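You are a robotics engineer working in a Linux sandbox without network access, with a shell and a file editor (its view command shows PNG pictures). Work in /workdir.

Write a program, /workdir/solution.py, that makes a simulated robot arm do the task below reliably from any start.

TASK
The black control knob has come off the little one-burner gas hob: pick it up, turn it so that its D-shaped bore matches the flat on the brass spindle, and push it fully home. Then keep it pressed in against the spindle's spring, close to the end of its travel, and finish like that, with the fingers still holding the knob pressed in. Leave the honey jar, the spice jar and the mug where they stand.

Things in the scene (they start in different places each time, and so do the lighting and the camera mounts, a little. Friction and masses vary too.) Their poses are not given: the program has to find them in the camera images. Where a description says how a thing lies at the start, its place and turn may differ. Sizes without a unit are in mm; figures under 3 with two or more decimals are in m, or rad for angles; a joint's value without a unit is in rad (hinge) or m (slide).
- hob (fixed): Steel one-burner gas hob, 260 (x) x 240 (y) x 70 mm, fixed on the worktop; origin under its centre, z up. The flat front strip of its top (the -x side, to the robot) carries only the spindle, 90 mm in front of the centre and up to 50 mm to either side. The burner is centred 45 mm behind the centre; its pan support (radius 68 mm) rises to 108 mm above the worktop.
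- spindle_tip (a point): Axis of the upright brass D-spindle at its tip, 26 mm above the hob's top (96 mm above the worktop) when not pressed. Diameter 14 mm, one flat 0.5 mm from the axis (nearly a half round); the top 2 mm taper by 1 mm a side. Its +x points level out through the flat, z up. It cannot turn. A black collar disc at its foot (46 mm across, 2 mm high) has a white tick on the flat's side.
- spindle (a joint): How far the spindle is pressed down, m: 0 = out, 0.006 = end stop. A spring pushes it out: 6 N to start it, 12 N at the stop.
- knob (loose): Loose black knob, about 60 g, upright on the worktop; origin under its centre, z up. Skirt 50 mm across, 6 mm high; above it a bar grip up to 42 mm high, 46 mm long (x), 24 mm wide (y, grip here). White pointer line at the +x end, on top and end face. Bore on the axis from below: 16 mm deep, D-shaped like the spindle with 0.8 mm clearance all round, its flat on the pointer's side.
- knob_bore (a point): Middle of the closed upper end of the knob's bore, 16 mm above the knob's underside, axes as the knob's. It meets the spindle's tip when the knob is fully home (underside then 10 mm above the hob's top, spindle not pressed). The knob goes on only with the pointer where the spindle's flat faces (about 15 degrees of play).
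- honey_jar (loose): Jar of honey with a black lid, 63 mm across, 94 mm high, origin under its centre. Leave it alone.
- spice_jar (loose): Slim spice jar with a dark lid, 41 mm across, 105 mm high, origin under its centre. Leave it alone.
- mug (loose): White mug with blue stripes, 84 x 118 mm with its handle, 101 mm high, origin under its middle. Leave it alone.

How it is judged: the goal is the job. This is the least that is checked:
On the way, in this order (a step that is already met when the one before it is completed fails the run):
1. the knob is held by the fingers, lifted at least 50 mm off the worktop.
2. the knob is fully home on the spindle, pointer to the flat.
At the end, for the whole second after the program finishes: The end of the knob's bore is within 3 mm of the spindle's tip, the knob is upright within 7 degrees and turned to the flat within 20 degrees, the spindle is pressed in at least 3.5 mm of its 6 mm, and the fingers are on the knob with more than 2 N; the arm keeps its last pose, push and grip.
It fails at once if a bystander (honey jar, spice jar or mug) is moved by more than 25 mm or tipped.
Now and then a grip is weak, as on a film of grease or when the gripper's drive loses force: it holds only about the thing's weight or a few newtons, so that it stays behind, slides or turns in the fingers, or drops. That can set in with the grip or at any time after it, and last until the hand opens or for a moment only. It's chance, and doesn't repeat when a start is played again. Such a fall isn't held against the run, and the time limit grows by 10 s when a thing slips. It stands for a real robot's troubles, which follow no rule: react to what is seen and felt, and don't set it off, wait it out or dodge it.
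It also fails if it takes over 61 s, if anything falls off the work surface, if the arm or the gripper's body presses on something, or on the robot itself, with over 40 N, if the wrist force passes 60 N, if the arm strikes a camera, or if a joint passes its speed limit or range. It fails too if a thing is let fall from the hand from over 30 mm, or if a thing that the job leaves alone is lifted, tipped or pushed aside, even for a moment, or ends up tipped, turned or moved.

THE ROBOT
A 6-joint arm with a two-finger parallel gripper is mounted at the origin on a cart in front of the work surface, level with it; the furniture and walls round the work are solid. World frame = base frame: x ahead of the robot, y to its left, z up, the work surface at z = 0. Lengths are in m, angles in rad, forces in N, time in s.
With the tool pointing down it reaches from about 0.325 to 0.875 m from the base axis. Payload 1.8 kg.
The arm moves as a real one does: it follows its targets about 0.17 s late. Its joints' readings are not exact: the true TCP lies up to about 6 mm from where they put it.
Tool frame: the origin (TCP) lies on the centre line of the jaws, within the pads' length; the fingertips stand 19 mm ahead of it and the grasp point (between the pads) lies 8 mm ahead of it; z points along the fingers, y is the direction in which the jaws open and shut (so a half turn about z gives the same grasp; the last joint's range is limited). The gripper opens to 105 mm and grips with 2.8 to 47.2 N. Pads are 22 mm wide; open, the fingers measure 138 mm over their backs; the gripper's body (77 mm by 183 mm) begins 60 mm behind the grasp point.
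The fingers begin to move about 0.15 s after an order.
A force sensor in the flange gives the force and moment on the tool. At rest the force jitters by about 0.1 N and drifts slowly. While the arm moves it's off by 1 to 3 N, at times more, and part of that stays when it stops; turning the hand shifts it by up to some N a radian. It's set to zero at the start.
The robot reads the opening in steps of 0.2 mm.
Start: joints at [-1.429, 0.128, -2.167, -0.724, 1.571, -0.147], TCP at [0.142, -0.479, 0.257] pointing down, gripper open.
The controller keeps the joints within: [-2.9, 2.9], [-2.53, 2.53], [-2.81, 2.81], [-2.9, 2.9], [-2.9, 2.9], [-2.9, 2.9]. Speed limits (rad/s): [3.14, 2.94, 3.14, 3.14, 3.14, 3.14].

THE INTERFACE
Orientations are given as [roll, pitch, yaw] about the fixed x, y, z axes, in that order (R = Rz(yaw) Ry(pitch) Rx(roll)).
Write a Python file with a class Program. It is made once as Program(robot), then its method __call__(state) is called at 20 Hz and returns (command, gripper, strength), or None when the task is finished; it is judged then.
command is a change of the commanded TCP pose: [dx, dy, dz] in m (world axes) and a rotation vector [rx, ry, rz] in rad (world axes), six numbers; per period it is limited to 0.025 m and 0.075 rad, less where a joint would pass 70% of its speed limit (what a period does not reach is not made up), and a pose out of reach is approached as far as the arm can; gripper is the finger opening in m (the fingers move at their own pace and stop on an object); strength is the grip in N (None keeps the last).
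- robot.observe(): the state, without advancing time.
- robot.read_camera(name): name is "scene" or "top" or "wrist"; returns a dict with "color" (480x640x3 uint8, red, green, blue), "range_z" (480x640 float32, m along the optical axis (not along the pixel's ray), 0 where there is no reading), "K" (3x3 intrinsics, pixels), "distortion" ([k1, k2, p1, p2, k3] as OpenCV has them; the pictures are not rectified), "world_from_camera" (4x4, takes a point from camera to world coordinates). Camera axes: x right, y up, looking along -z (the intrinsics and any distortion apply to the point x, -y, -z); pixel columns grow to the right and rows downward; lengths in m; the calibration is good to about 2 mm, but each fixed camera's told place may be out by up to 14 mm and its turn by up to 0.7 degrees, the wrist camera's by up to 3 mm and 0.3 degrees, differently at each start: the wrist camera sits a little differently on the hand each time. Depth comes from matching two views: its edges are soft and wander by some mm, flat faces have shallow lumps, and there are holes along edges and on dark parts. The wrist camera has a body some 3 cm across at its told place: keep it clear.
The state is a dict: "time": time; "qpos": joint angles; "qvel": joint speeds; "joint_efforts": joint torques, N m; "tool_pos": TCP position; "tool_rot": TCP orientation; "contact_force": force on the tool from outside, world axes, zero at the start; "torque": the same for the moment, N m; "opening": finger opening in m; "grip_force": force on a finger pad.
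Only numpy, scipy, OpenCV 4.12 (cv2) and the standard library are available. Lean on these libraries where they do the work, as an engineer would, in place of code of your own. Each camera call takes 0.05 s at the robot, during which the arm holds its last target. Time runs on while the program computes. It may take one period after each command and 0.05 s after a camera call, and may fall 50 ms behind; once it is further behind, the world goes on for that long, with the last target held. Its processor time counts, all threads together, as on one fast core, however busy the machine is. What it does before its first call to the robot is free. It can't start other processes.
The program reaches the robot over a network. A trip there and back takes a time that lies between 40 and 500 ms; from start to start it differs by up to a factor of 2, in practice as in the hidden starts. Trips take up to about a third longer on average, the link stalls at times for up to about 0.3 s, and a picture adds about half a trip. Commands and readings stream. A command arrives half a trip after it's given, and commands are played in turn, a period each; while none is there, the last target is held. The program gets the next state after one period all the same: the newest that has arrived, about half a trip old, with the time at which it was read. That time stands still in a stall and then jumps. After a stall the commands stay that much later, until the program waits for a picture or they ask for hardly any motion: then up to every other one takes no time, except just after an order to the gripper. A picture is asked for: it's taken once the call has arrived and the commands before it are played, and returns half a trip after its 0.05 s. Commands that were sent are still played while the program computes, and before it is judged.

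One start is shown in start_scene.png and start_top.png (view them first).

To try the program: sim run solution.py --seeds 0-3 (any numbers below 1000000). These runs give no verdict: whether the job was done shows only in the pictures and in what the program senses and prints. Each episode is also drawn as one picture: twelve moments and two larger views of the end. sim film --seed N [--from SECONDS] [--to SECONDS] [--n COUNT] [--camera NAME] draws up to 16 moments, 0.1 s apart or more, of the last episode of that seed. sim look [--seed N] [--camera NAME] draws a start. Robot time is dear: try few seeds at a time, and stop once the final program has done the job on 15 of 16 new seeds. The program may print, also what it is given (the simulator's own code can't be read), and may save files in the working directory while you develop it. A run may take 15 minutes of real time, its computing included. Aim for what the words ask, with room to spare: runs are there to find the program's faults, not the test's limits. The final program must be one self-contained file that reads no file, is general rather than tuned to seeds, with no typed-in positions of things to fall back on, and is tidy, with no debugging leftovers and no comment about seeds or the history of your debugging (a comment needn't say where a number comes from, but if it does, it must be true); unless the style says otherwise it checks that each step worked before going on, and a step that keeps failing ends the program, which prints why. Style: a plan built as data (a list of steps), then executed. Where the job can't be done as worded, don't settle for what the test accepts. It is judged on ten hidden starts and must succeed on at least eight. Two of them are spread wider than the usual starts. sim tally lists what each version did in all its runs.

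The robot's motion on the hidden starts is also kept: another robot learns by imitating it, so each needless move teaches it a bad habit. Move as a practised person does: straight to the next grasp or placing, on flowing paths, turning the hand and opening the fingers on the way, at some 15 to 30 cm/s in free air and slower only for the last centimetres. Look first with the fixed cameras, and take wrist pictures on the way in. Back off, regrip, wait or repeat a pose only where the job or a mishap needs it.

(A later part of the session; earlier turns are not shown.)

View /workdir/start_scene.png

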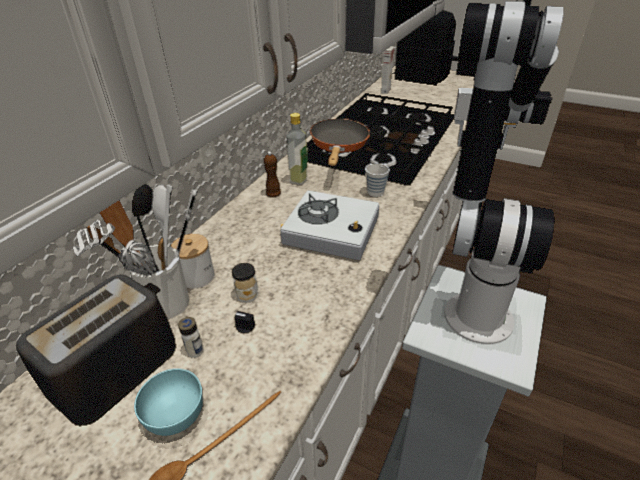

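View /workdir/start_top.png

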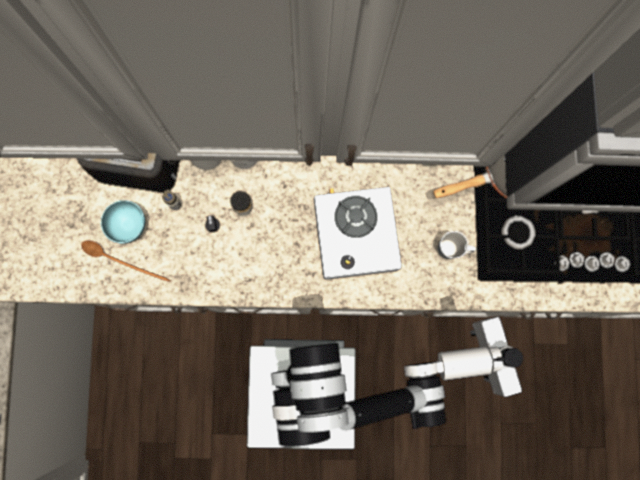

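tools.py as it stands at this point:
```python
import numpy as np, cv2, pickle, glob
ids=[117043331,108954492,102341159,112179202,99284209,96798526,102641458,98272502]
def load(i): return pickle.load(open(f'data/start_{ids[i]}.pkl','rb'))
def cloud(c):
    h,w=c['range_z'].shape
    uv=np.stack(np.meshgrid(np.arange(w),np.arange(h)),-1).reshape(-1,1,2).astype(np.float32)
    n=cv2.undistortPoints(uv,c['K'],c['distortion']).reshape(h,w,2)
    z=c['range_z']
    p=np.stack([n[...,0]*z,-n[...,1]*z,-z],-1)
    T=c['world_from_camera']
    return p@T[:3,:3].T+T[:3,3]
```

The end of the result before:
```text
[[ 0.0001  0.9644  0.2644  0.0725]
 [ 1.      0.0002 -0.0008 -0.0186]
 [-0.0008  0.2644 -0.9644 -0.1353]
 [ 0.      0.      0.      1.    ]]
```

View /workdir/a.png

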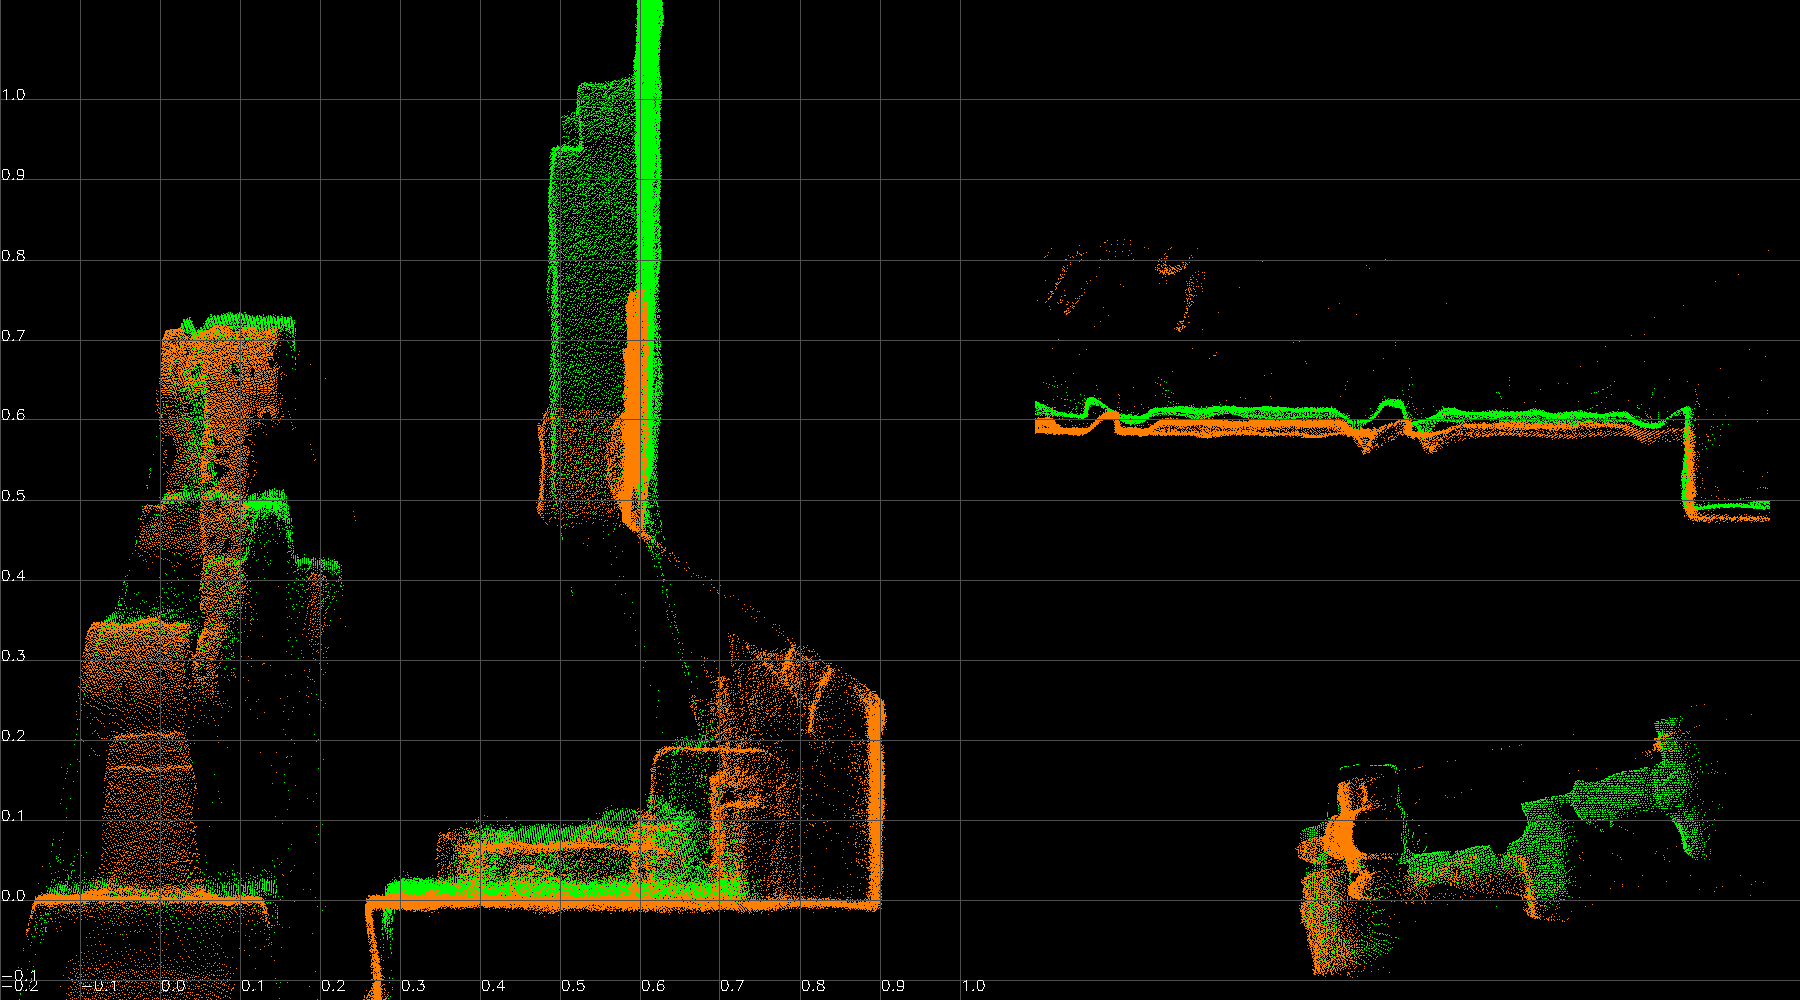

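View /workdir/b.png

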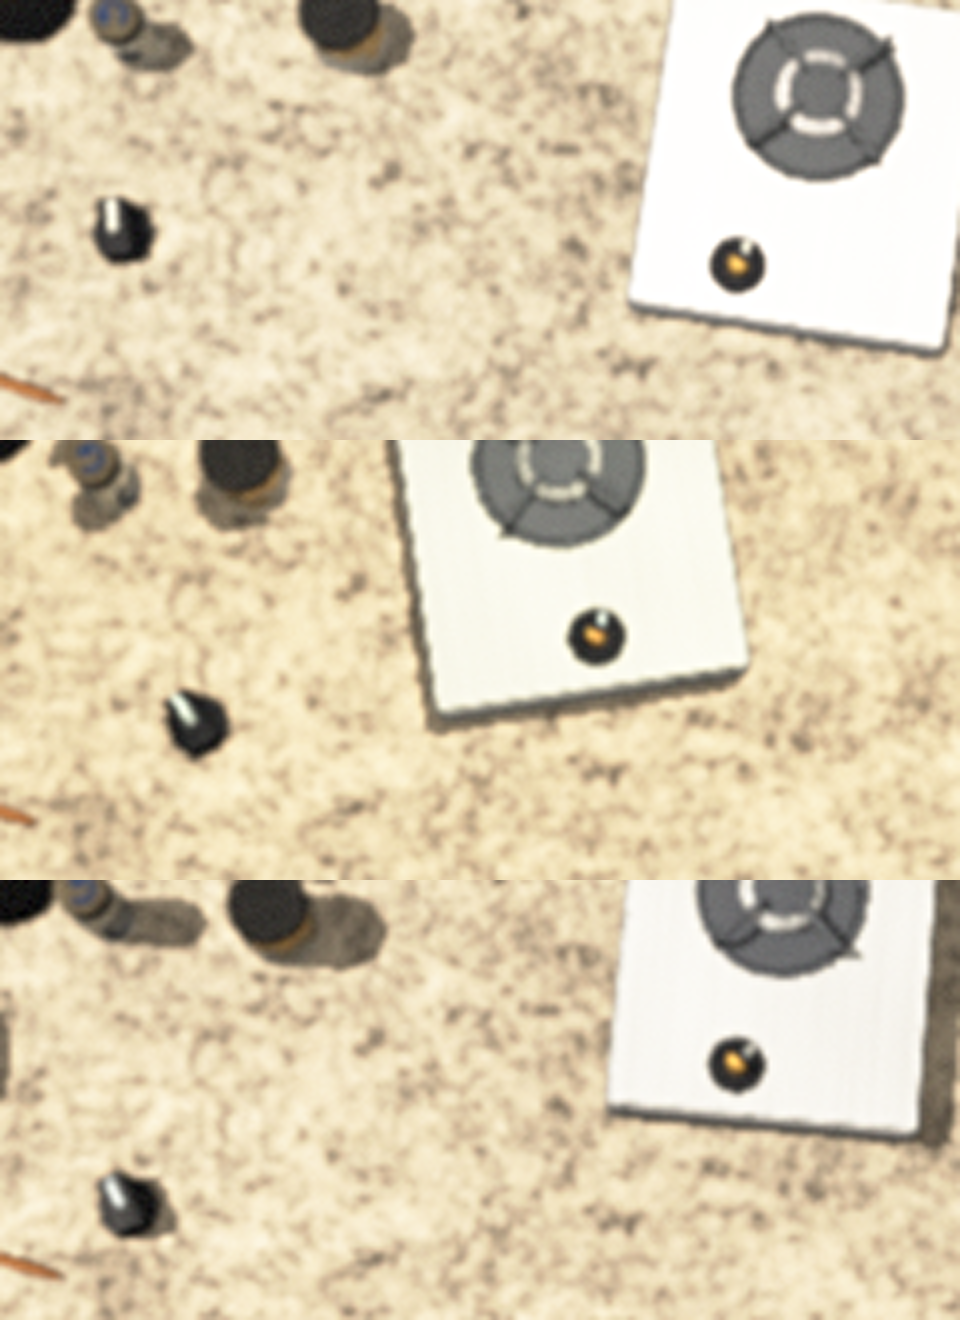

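```bash
cd /workdir; cat > part_vision.py <<'E'
import cv2
import numpy as np
from scipy import ndimage, optimize
from scipy.spatial.transform import Rotation

FLIP = np.array([1.0, -1.0, -1.0])

class View:
    def __init__(self, shot):
        self.color = shot["color"].astype(np.float32)
        self.depth = shot["range_z"]
        self.K = np.asarray(shot["K"], float)
        self.dist = np.asarray(shot["distortion"], float)
        pose = np.asarray(shot["world_from_camera"], float)
        self.R, self.eye = pose[:3, :3] * FLIP, pose[:3, 3].copy()

    def project(self, points):
        p = (points - self.eye) @ self.R
        x, y = p[..., 0] / p[..., 2], p[..., 1] / p[..., 2]
        k1, k2, p1, p2, k3 = self.dist
        r2 = x * x + y * y
        gain = 1 + r2 * (k1 + r2 * (k2 + r2 * k3))
        u = x * gain + 2 * p1 * x * y + p2 * (r2 + 2 * x * x)
        v = y * gain + 2 * p2 * x * y + p1 * (r2 + 2 * y * y)
        return np.stack([u * self.K[0, 0] + self.K[0, 2], v * self.K[1, 1] + self.K[1, 2]], -1)

    def rays(self, pixels):
        n = cv2.undistortPoints(np.asarray(pixels, float).reshape(-1, 1, 2), self.K, self.dist)[:, 0]
        return np.c_[n, np.ones(len(n))] @ self.R.T

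    def on_plane(self, pixels, z):
        rays = self.rays(pixels)
        return self.eye + rays * ((z - self.eye[2]) / rays[:, 2:])

    def cloud(self, mask):
        v, u = np.nonzero(mask & (self.depth > 0))
        if not len(u):
            return np.empty((0, 3))
        return self.eye + self.rays(np.c_[u, v]) * self.depth[v, u][:, None]
E
cat > t1.py <<'E'
from tools import *
from part_vision import *
import time
def disc(r):
    n=int(np.ceil(r)); y,x=np.mgrid[-n:n+1,-n:n+1]; return (np.hypot(x,y)<=r)
def coarse(v):
    m=np.zeros(v.depth.shape,bool);m[::4,::4]=1
    P=v.cloud(m);P=P[(abs(P[:,2])<.04)&(P[:,0]>.3)&(np.hypot(P[:,0],P[:,1])<.85)]
    A=np.c_[P[:,:2],np.ones(len(P))];c=np.array([0,0,np.median(P[:,2])])
    for t in (.015,.01,.008):
        k=abs(A@c-P[:,2])<t;c=np.linalg.lstsq(A[k],P[k,2],rcond=None)[0]
    g=v.color.mean(2)
    px=v.K[0,0]/v.eye[2]
    inner=cv2.filter2D(g,-1,(lambda d:d/d.sum())(disc(.021*px).astype(np.float32)))
    ring=disc(.042*px).astype(np.float32);ring-=np.pad(disc(.032*px),(len(ring)-len(disc(.032*px)))//2)
    outer=cv2.filter2D(g,-1,ring/ring.sum())
    s=(outer-inner)/(outer+20)
    pk=np.argwhere((s==ndimage.maximum_filter(s,15))&(s>.3))
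    out=[]
    for r,cc in pk:
        yy,xx=np.ogrid[:480,:640];d=np.hypot(yy-r,xx-cc)/px
        a=v.cloud(d<.015);b=v.cloud((d>.032)&(d<.042))
        if len(a)<5 or len(b)<5: continue
        h=lambda p:p[:,2]-p[:,:2]@c[:2]-c[2]
        if abs(np.median(h(a))-.05)<.1 and np.median(a,0)[0]>.25 and np.hypot(*np.median(a,0)[:2])<.9:print('  ',(cc,r),round(s[r,cc],2),np.median(a,0).round(3),np.percentile(h(a),80).round(3),np.median(h(b)).round(3))
    print(c)
for i in range(8): coarse(View(load(i)['top']))
E
python3 t1.py
```

```text
   (np.int64(231), np.int64(170)) 0.3 [0.729 0.249 0.018] 0.014 0.033
   (np.int64(174), np.int64(175)) 0.64 [0.68  0.404 0.14 ] 0.144 0.141
   (np.int64(108), np.int64(185)) 0.64 [0.656 0.603 0.129] 0.134 0.118
   (np.int64(168), np.int64(193)) 0.68 [0.639 0.426 0.099] 0.102 0.034
   (np.int64(243), np.int64(193)) 0.62 [0.637 0.203 0.095] 0.089 0.019
   (np.int64(492), np.int64(195)) 0.61 [ 0.645 -0.561  0.043] 0.038 0.038
   (np.int64(190), np.int64(196)) 0.4 [0.626 0.358 0.108] 0.104 0.003
   (np.int64(377), np.int64(204)) 0.35 [ 0.604 -0.197  0.091] 0.086 0.068
   (np.int64(491), np.int64(209)) 0.54 [ 0.601 -0.559  0.032] 0.033 0.006
   (np.int64(514), np.int64(216)) 0.54 [ 0.581 -0.632  0.023] 0.015 0.014
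   (np.int64(351), np.int64(222)) 0.36 [ 0.549 -0.119  0.093] 0.085 0.072
   (np.int64(375), np.int64(225)) 0.34 [ 0.54 -0.19  0.09] 0.085 0.071
   (np.int64(492), np.int64(225)) 0.55 [ 0.554 -0.557  0.034] 0.035 0.007
   (np.int64(506), np.int64(227)) 0.48 [ 0.541 -0.604  0.019] 0.015 0.019
   (np.int64(529), np.int64(236)) 0.71 [ 0.515 -0.671  0.038] 0.031 0.017
   (np.int64(151), np.int64(239)) 0.36 [0.512 0.491 0.026] 0.023 0.007
   (np.int64(493), np.int64(246)) 0.55 [ 0.484 -0.557  0.036] 0.034 0.01
   (np.int64(508), np.int64(246)) 0.43 [ 0.488 -0.606  0.028] 0.026 0.014
   (np.int64(191), np.int64(248)) 0.62 [0.48  0.364 0.044] 0.039 0.002
   (np.int64(551), np.int64(248)) 0.47 [ 0.482 -0.749  0.013] 0.005 0.009
   (np.int64(344), np.int64(256)) 0.59 [ 0.449 -0.097  0.082] 0.075 0.067
   (np.int64(95), np.int64(258)) 0.4 [0.454 0.669 0.017] 0.008 -0.001
   (np.int64(523), np.int64(260)) 0.47 [ 0.44  -0.65   0.022] 0.013 0.014
   (np.int64(494), np.int64(265)) 0.52 [ 0.427 -0.558  0.029] 0.034 0.008
   (np.int64(564), np.int64(267)) 0.41 [ 0.421 -0.782  0.023] 0.017 0.018
   (np.int64(495), np.int64(279)) 0.68 [ 0.388 -0.559  0.023] 0.018 0.004
   (np.int64(529), np.int64(280)) 0.54 [ 0.38  -0.664  0.028] 0.034 0.008
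   (np.int64(569), np.int64(280)) 0.6 [ 0.387 -0.783  0.052] 0.043 0.01
[-0.00150975 -0.00040488  0.0124516 ]
   (np.int64(478), np.int64(160)) 0.55 [ 0.704 -0.524  0.011] 0.015 0.098
   (np.int64(418), np.int64(161)) 0.35 [ 0.704 -0.341  0.004] 0.019 0.01
   (np.int64(239), np.int64(163)) 0.32 [0.701 0.214 0.033] 0.05 0.01
   (np.int64(227), np.int64(165)) 0.32 [0.697 0.255 0.017] 0.018 0.008
   (np.int64(164), np.int64(169)) 0.54 [0.668 0.426 0.114] 0.117 0.166
   (np.int64(99), np.int64(182)) 0.66 [0.629 0.612 0.139] 0.151 0.146
   (np.int64(483), np.int64(183)) 0.64 [ 0.634 -0.541  0.017] 0.027 0.029
   (np.int64(287), np.int64(185)) 0.33 [0.619 0.065 0.091] 0.091 0.073
   (np.int64(159), np.int64(187)) 0.69 [0.617 0.442 0.11 ] 0.116 0.059
   (np.int64(219), np.int64(192)) 0.62 [0.6   0.266 0.097] 0.092 0.03
   (np.int64(482), np.int64(196)) 0.56 [ 0.592 -0.539  0.008] 0.011 0.007
   (np.int64(430), np.int64(198)) 0.3 [ 0.592 -0.376 -0.   ] 0.003 -0.001
   (np.int64(186), np.int64(202)) 0.43 [0.573 0.364 0.1  ] 0.103 0.005
   (np.int64(312), np.int64(204)) 0.35 [ 0.562 -0.008  0.082] 0.084 0.07
   (np.int64(504), np.int64(204)) 0.53 [ 0.564 -0.603  0.008] 0.015 0.014
   (np.int64(289), np.int64(207)) 0.33 [0.554 0.06  0.081] 0.079 0.072
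   (np.int64(483), np.int64(208)) 0.57 [ 0.552 -0.536  0.016] 0.031 0.006
   (np.int64(484), np.int64(223)) 0.57 [ 0.506 -0.536  0.018] 0.03 0.008
   (np.int64(521), np.int64(223)) 0.73 [ 0.503 -0.648  0.028] 0.032 0.016
   (np.int64(500), np.int64(232)) 0.42 [ 0.479 -0.587  0.004] 0.008 0.016
   (np.int64(543), np.int64(234)) 0.49 [ 0.47  -0.722  0.007] 0.011 0.009
   (np.int64(485), np.int64(236)) 0.57 [ 0.467 -0.536  0.016] 0.031 0.006
   (np.int64(309), np.int64(239)) 0.61 [0.457 0.003 0.082] 0.081 0.067
   (np.int64(515), np.int64(246)) 0.48 [ 0.435 -0.632  0.005] 0.009 0.014
   (np.int64(454), np.int64(251)) 0.37 [ 0.417 -0.426  0.058] 0.071 0.014
   (np.int64(486), np.int64(251)) 0.54 [ 0.42  -0.539  0.013] 0.023 0.006
   (np.int64(556), np.int64(252)) 0.45 [ 0.413 -0.758  0.009] 0.018 0.019
   (np.int64(87), np.int64(255)) 0.41 [0.43  0.687 0.017] 0.012 -0.001
   (np.int64(209), np.int64(261)) 0.64 [0.402 0.304 0.041] 0.041 0.002
   (np.int64(432), np.int64(265)) 0.41 [ 0.377 -0.366  0.011] 0.023 0.003
   (np.int64(560), np.int64(265)) 0.6 [ 0.369 -0.77   0.012] 0.024 0.008
   (np.int64(487), np.int64(266)) 0.7 [ 0.374 -0.539  0.01 ] 0.012 0.004
   (np.int64(521), np.int64(266)) 0.56 [ 0.371 -0.641  0.019] 0.034 0.01
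   (np.int64(504), np.int64(267)) 0.56 [ 0.37  -0.589  0.013] 0.027 0.01
[-0.00130467  0.0075465   0.00607315]
   (np.int64(243), np.int64(167)) 0.34 [0.718 0.195 0.077] 0.081 0.01
   (np.int64(201), np.int64(168)) 0.38 [0.717 0.323 0.082] 0.089 0.021
   (np.int64(169), np.int64(175)) 0.66 [0.687 0.413 0.125] 0.133 0.169
   (np.int64(345), np.int64(181)) 0.34 [ 0.665 -0.117  0.09 ] 0.082 0.073
   (np.int64(368), np.int64(184)) 0.38 [ 0.651 -0.187  0.098] 0.09 0.074
   (np.int64(484), np.int64(184)) 0.62 [ 0.655 -0.555  0.042] 0.038 0.039
   (np.int64(399), np.int64(186)) 0.33 [ 0.663 -0.293  0.017] 0.01 0.005
   (np.int64(106), np.int64(188)) 0.68 [0.65  0.592 0.159] 0.166 0.142
   (np.int64(163), np.int64(193)) 0.7 [0.642 0.436 0.107] 0.111 0.067
   (np.int64(457), np.int64(194)) 0.3 [ 0.636 -0.478  0.004] -0.003 0.002
   (np.int64(500), np.int64(194)) 0.4 [ 0.623 -0.606  0.039] 0.035 0.025
   (np.int64(225), np.int64(195)) 0.63 [0.629 0.247 0.108] 0.095 0.017
   (np.int64(187), np.int64(198)) 0.44 [0.629 0.368 0.075] 0.083 -0.001
   (np.int64(202), np.int64(201)) 0.39 [0.637 0.336 0.012] -0.0 0.002
   (np.int64(248), np.int64(203)) 0.39 [0.624 0.188 0.016] 0.005 -0.001
   (np.int64(344), np.int64(203)) 0.38 [ 0.594 -0.111  0.098] 0.089 0.074
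   (np.int64(367), np.int64(203)) 0.38 [ 0.592 -0.18   0.099] 0.088 0.077
   (np.int64(505), np.int64(205)) 0.54 [ 0.591 -0.626  0.019] 0.011 0.014
   (np.int64(485), np.int64(215)) 0.55 [ 0.56  -0.558  0.022] 0.022 0.003
   (np.int64(397), np.int64(218)) 0.34 [ 0.56  -0.281  0.014] 0.009 0.006
   (np.int64(114), np.int64(222)) 0.42 [0.569 0.604 0.051] 0.045 0.018
   (np.int64(523), np.int64(224)) 0.72 [ 0.528 -0.673  0.046] 0.038 0.02
   (np.int64(152), np.int64(225)) 0.37 [0.563 0.493 0.018] 0.006 0.003
   (np.int64(486), np.int64(228)) 0.55 [ 0.514 -0.558  0.022] 0.024 0.007
   (np.int64(501), np.int64(234)) 0.44 [ 0.498 -0.603  0.024] 0.018 0.016
   (np.int64(544), np.int64(234)) 0.48 [ 0.493 -0.744  0.028] 0.023 0.016
   (np.int64(344), np.int64(236)) 0.6 [ 0.496 -0.108  0.085] 0.077 0.068
   (np.int64(111), np.int64(239)) 0.42 [0.518 0.617 0.04 ] 0.032 0.015
   (np.int64(515), np.int64(246)) 0.49 [ 0.46  -0.648  0.013] 0.007 0.007
   (np.int64(146), np.int64(248)) 0.37 [0.488 0.509 0.023] 0.016 0.008
   (np.int64(393), np.int64(250)) 0.32 [ 0.457 -0.263  0.02 ] 0.019 0.008
   (np.int64(557), np.int64(252)) 0.44 [ 0.431 -0.778  0.04 ] 0.038 0.025
   (np.int64(93), np.int64(259)) 0.42 [0.459 0.678 0.024] 0.012 0.0
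   (np.int64(562), np.int64(265)) 0.6 [ 0.397 -0.775  0.047] 0.045 0.007
   (np.int64(490), np.int64(267)) 0.65 [ 0.394 -0.559  0.031] 0.032 0.004
   (np.int64(520), np.int64(267)) 0.56 [ 0.391 -0.652  0.027] 0.027 0.003
   (np.int64(194), np.int64(272)) 0.61 [0.408 0.357 0.028] 0.028 -0.0
[0.00540569 0.00377713 0.01148861]
   (np.int64(238), np.int64(171)) 0.37 [0.705 0.208 0.013] 0.011 0.01
   (np.int64(171), np.int64(174)) 0.6 [0.672 0.396 0.123] 0.138 0.148
   (np.int64(107), np.int64(185)) 0.64 [0.644 0.586 0.095] 0.134 0.117
   (np.int64(487), np.int64(187)) 0.63 [ 0.645 -0.577  0.033] 0.03 0.035
   (np.int64(147), np.int64(190)) 0.6 [0.621 0.461 0.143] 0.155 0.105
   (np.int64(166), np.int64(191)) 0.68 [0.628 0.416 0.094] 0.102 0.049
   (np.int64(352), np.int64(192)) 0.33 [ 0.619 -0.147  0.095] 0.088 0.074
   (np.int64(330), np.int64(193)) 0.34 [ 0.618 -0.081  0.089] 0.081 0.073
   (np.int64(230), np.int64(194)) 0.63 [0.616 0.22  0.097] 0.091 0.037
   (np.int64(504), np.int64(197)) 0.35 [ 0.614 -0.619  0.049] 0.037 0.026
   (np.int64(187), np.int64(201)) 0.47 [0.597 0.352 0.092] 0.098 0.001
   (np.int64(487), np.int64(203)) 0.54 [ 0.592 -0.574  0.034] 0.034 0.008
   (np.int64(508), np.int64(209)) 0.51 [ 0.574 -0.642  0.025] 0.013 0.012
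   (np.int64(354), np.int64(212)) 0.36 [ 0.556 -0.151  0.095] 0.086 0.072
   (np.int64(331), np.int64(214)) 0.35 [ 0.551 -0.082  0.094] 0.09 0.074
   (np.int64(488), np.int64(218)) 0.55 [ 0.543 -0.575  0.028] 0.019 0.006
   (np.int64(526), np.int64(227)) 0.71 [ 0.515 -0.692  0.041] 0.025 0.012
   (np.int64(489), np.int64(236)) 0.55 [ 0.488 -0.575  0.032] 0.031 0.005
   (np.int64(504), np.int64(237)) 0.43 [ 0.487 -0.623  0.025] 0.016 0.017
   (np.int64(235), np.int64(238)) 0.51 [0.49  0.211 0.042] 0.04 -0.002
   (np.int64(547), np.int64(238)) 0.48 [ 0.477 -0.758  0.025] 0.011 0.009
   (np.int64(346), np.int64(247)) 0.49 [ 0.451 -0.125  0.092] 0.082 0.071
   (np.int64(519), np.int64(250)) 0.48 [ 0.443 -0.669  0.025] 0.011 0.009
   (np.int64(490), np.int64(251)) 0.53 [ 0.443 -0.573  0.032] 0.033 0.006
   (np.int64(95), np.int64(257)) 0.4 [0.441 0.655 0.012] 0.01 0.001
   (np.int64(565), np.int64(269)) 0.59 [ 0.379 -0.801  0.033] 0.039 0.01
   (np.int64(492), np.int64(270)) 0.68 [ 0.384 -0.578  0.026] 0.027 0.005
   (np.int64(524), np.int64(270)) 0.54 [ 0.382 -0.676  0.036] 0.03 0.007
[ 0.00082329 -0.00816748  0.01161867]
   (np.int64(243), np.int64(177)) 0.4 [0.695 0.188 0.016] 0.036 0.024
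   (np.int64(205), np.int64(178)) 0.35 [0.699 0.299 0.031] 0.066 0.024
   (np.int64(164), np.int64(185)) 0.66 [0.669 0.412 0.095] 0.129 0.148
   (np.int64(332), np.int64(186)) 0.33 [ 0.654 -0.088  0.073] 0.086 0.08
   (np.int64(356), np.int64(188)) 0.32 [ 0.644 -0.16   0.074] 0.087 0.074
   (np.int64(483), np.int64(194)) 0.68 [ 0.627 -0.562  0.009] 0.027 0.033
   (np.int64(98), np.int64(196)) 0.7 [0.637 0.594 0.135] 0.162 0.124
   (np.int64(127), np.int64(200)) 0.67 [0.629 0.522 0.093] 0.134 0.1
   (np.int64(145), np.int64(202)) 0.68 [0.618 0.464 0.112] 0.147 0.102
   (np.int64(219), np.int64(204)) 0.65 [0.609 0.249 0.084] 0.094 0.013
   (np.int64(329), np.int64(205)) 0.36 [ 0.595 -0.077  0.072] 0.084 0.073
   (np.int64(355), np.int64(208)) 0.35 [ 0.583 -0.154  0.076] 0.089 0.073
   (np.int64(483), np.int64(209)) 0.61 [ 0.581 -0.558  0.004] 0.026 0.006
   (np.int64(167), np.int64(211)) 0.47 [0.602 0.414 0.043] 0.063 0.001
   (np.int64(504), np.int64(215)) 0.53 [ 0.564 -0.621 -0.005] 0.007 0.009
   (np.int64(484), np.int64(224)) 0.62 [ 0.531 -0.554  0.015] 0.037 0.006
   (np.int64(522), np.int64(233)) 0.72 [ 0.498 -0.67   0.018] 0.029 0.016
   (np.int64(103), np.int64(234)) 0.3 [0.541 0.615 0.033] 0.045 0.016
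   (np.int64(485), np.int64(239)) 0.61 [ 0.484 -0.555  0.013] 0.033 0.008
   (np.int64(343), np.int64(242)) 0.61 [ 0.483 -0.114  0.065] 0.075 0.069
   (np.int64(445), np.int64(244)) 0.33 [ 0.471 -0.424  0.034] 0.059 0.015
   (np.int64(543), np.int64(246)) 0.5 [ 0.451 -0.744  0.002] 0.012 0.013
   (np.int64(486), np.int64(248)) 0.61 [ 0.456 -0.554  0.01 ] 0.031 0.005
   (np.int64(536), np.int64(254)) 0.49 [ 0.432 -0.702  0.005] 0.015 0.014
   (np.int64(516), np.int64(257)) 0.49 [ 0.427 -0.65   0.003] 0.012 0.014
   (np.int64(217), np.int64(258)) 0.64 [0.454 0.265 0.031] 0.042 0.002
   (np.int64(487), np.int64(260)) 0.6 [ 0.42  -0.559 -0.   ] 0.019 0.007
   (np.int64(88), np.int64(270)) 0.41 [ 0.437  0.674 -0.007] 0.004 0.001
   (np.int64(561), np.int64(275)) 0.66 [ 0.366 -0.785  0.007] 0.033 0.01
   (np.int64(527), np.int64(276)) 0.61 [ 0.369 -0.67   0.017] 0.036 0.002
   (np.int64(547), np.int64(276)) 0.6 [ 0.363 -0.736  0.011] 0.031 0.003
   (np.int64(489), np.int64(277)) 0.73 [ 0.368 -0.557  0.006] 0.023 0.005
   (np.int64(512), np.int64(277)) 0.61 [ 0.365 -0.627  0.008] 0.037 0.008
[-0.00330358  0.00046854 -0.00472822]
   (np.int64(241), np.int64(170)) 0.45 [0.717 0.195 0.044] 0.13 0.014
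   (np.int64(199), np.int64(171)) 0.43 [0.695 0.312 0.124] 0.298 0.026
   (np.int64(214), np.int64(171)) 0.39 [0.711 0.285 0.035] 0.068 0.063
   (np.int64(170), np.int64(177)) 0.65 [0.681 0.408 0.102] 0.129 0.148
   (np.int64(105), np.int64(189)) 0.71 [0.653 0.604 0.103] 0.135 0.109
   (np.int64(483), np.int64(191)) 0.7 [ 0.633 -0.569  0.028] 0.038 0.04
   (np.int64(330), np.int64(193)) 0.37 [ 0.631 -0.078  0.069] 0.083 0.075
   (np.int64(352), np.int64(194)) 0.33 [ 0.624 -0.145  0.071] 0.084 0.074
   (np.int64(165), np.int64(195)) 0.75 [0.635 0.422 0.089] 0.112 0.026
   (np.int64(220), np.int64(199)) 0.64 [0.616 0.256 0.084] 0.096 0.019
   (np.int64(188), np.int64(204)) 0.48 [0.604 0.354 0.081] 0.104 0.006
   (np.int64(505), np.int64(211)) 0.51 [ 0.579 -0.634 -0.   ] 0.014 0.011
   (np.int64(328), np.int64(213)) 0.35 [ 0.566 -0.07   0.079] 0.092 0.076
   (np.int64(353), np.int64(214)) 0.37 [ 0.56  -0.145  0.079] 0.09 0.078
   (np.int64(498), np.int64(221)) 0.49 [ 0.545 -0.622 -0.003] 0.009 0.017
   (np.int64(484), np.int64(226)) 0.61 [ 0.523 -0.566 -0.003] 0.019 0.006
   (np.int64(521), np.int64(230)) 0.73 [ 0.509 -0.676  0.023] 0.034 0.014
   (np.int64(485), np.int64(240)) 0.62 [ 0.483 -0.564  0.004] 0.028 0.004
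   (np.int64(500), np.int64(240)) 0.43 [ 0.481 -0.607  0.009] 0.03 0.018
   (np.int64(543), np.int64(240)) 0.5 [ 0.48  -0.75   0.001] 0.023 0.009
   (np.int64(343), np.int64(248)) 0.54 [ 0.458 -0.112  0.073] 0.085 0.07
   (np.int64(458), np.int64(251)) 0.41 [ 0.446 -0.467  0.04 ] 0.065 0.016
   (np.int64(513), np.int64(253)) 0.49 [ 0.433 -0.657  0.003] 0.015 0.011
   (np.int64(433), np.int64(257)) 0.34 [ 0.433 -0.397  0.002] 0.02 0.007
   (np.int64(555), np.int64(259)) 0.46 [ 0.417 -0.783  0.006] 0.025 0.019
   (np.int64(94), np.int64(261)) 0.41 [ 0.448  0.67  -0.001] 0.011 -0.0
   (np.int64(211), np.int64(261)) 0.61 [0.437 0.294 0.017] 0.035 -0.0
   (np.int64(488), np.int64(273)) 0.73 [ 0.379 -0.561  0.006] 0.017 0.007
   (np.int64(521), np.int64(273)) 0.6 [ 0.376 -0.669  0.002] 0.018 0.009
   (np.int64(561), np.int64(273)) 0.66 [ 0.373 -0.797  0.003] 0.025 0.006
[ 0.00016829 -0.00134506 -0.00795782]
   (np.int64(250), np.int64(163)) 0.31 [0.708 0.169 0.053] 0.481 0.036
   (np.int64(172), np.int64(166)) 0.51 [0.68  0.401 0.113] 0.137 0.15
   (np.int64(104), np.int64(176)) 0.6 [0.641 0.601 0.135] 0.161 0.142
   (np.int64(165), np.int64(185)) 0.57 [0.629 0.425 0.084] 0.104 0.037
   (np.int64(485), np.int64(191)) 0.5 [ 0.653 -0.571  0.03 ] 0.037 0.035
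   (np.int64(221), np.int64(197)) 0.48 [0.595 0.25  0.09 ] 0.093 0.018
   (np.int64(186), np.int64(203)) 0.39 [0.573 0.353 0.094] 0.101 0.005
   (np.int64(484), np.int64(207)) 0.4 [ 0.601 -0.569  0.021] 0.029 0.006
   (np.int64(505), np.int64(214)) 0.37 [ 0.584 -0.638  0.01 ] 0.012 0.009
   (np.int64(484), np.int64(221)) 0.42 [ 0.559 -0.57   0.011] 0.016 0.004
   (np.int64(522), np.int64(233)) 0.62 [ 0.52  -0.684  0.035] 0.031 0.014
   (np.int64(485), np.int64(241)) 0.4 [ 0.492 -0.569  0.028] 0.037 0.008
   (np.int64(223), np.int64(245)) 0.51 [0.456 0.244 0.034] 0.043 0.002
   (np.int64(92), np.int64(248)) 0.4 [ 0.441  0.666 -0.001] 0.007 -0.002
   (np.int64(329), np.int64(249)) 0.47 [ 0.447 -0.081  0.071] 0.074 0.065
   (np.int64(515), np.int64(256)) 0.32 [ 0.45  -0.666  0.018] 0.015 0.014
   (np.int64(486), np.int64(275)) 0.52 [ 0.387 -0.574  0.014] 0.012 0.005
   (np.int64(503), np.int64(276)) 0.41 [ 0.386 -0.624  0.021] 0.027 0.007
   (np.int64(519), np.int64(276)) 0.43 [ 0.388 -0.677  0.013] 0.013 0.009
   (np.int64(560), np.int64(277)) 0.51 [ 0.386 -0.807  0.017] 0.025 0.008
[ 0.00542303 -0.00795188 -0.00121597]
   (np.int64(237), np.int64(164)) 0.37 [0.72  0.191 0.027] 0.063 0.011
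   (np.int64(199), np.int64(165)) 0.36 [0.702 0.299 0.076] 0.473 0.073
   (np.int64(159), np.int64(171)) 0.62 [0.684 0.414 0.107] 0.131 0.176
   (np.int64(92), np.int64(182)) 0.7 [0.645 0.601 0.141] 0.156 0.127
   (np.int64(479), np.int64(185)) 0.67 [ 0.656 -0.561  0.029] 0.036 0.036
   (np.int64(119), np.int64(186)) 0.67 [0.644 0.539 0.114] 0.13 0.099
   (np.int64(152), np.int64(189)) 0.71 [0.635 0.432 0.077] 0.095 0.097
   (np.int64(174), np.int64(194)) 0.45 [0.625 0.377 0.061] 0.081 0.0
   (np.int64(221), np.int64(194)) 0.61 [0.616 0.23  0.096] 0.099 0.037
   (np.int64(428), np.int64(195)) 0.32 [ 0.626 -0.4    0.008] 0.024 0.001
   (np.int64(314), np.int64(198)) 0.36 [ 0.604 -0.044  0.087] 0.092 0.07
   (np.int64(478), np.int64(198)) 0.59 [ 0.619 -0.558  0.013] 0.027 0.005
   (np.int64(336), np.int64(200)) 0.34 [ 0.599 -0.111  0.073] 0.079 0.072
   (np.int64(501), np.int64(205)) 0.53 [ 0.596 -0.633  0.005] 0.008 0.01
   (np.int64(479), np.int64(210)) 0.61 [ 0.571 -0.56   0.029] 0.035 0.003
   (np.int64(310), np.int64(218)) 0.36 [ 0.543 -0.032  0.082] 0.087 0.074
   (np.int64(333), np.int64(223)) 0.37 [ 0.528 -0.1    0.081] 0.087 0.075
   (np.int64(480), np.int64(225)) 0.6 [ 0.529 -0.561  0.032] 0.035 0.007
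   (np.int64(517), np.int64(225)) 0.73 [ 0.529 -0.675  0.025] 0.03 0.015
   (np.int64(496), np.int64(235)) 0.42 [ 0.502 -0.614  0.019] 0.026 0.013
   (np.int64(538), np.int64(237)) 0.49 [ 0.494 -0.746  0.007] 0.011 0.012
   (np.int64(481), np.int64(238)) 0.6 [ 0.488 -0.557  0.029] 0.039 0.013
   (np.int64(205), np.int64(242)) 0.6 [0.482 0.284 0.036] 0.042 0.002
   (np.int64(510), np.int64(248)) 0.48 [ 0.459 -0.654  0.007] 0.01 0.01
   (np.int64(308), np.int64(255)) 0.55 [ 0.434 -0.025  0.074] 0.079 0.067
   (np.int64(81), np.int64(256)) 0.41 [0.447 0.675 0.003] 0.008 0.002
   (np.int64(444), np.int64(264)) 0.38 [ 0.41  -0.44   0.013] 0.047 0.005
   (np.int64(485), np.int64(268)) 0.71 [ 0.404 -0.572  0.016] 0.031 0.007
   (np.int64(525), np.int64(268)) 0.57 [ 0.395 -0.694  0.014] 0.032 0.006
   (np.int64(557), np.int64(268)) 0.66 [ 0.394 -0.801  0.007] 0.014 0.006
   (np.int64(507), np.int64(269)) 0.59 [ 0.392 -0.636  0.025] 0.031 0.006
[ 0.01172264 -0.00063064 -0.00578227]
```

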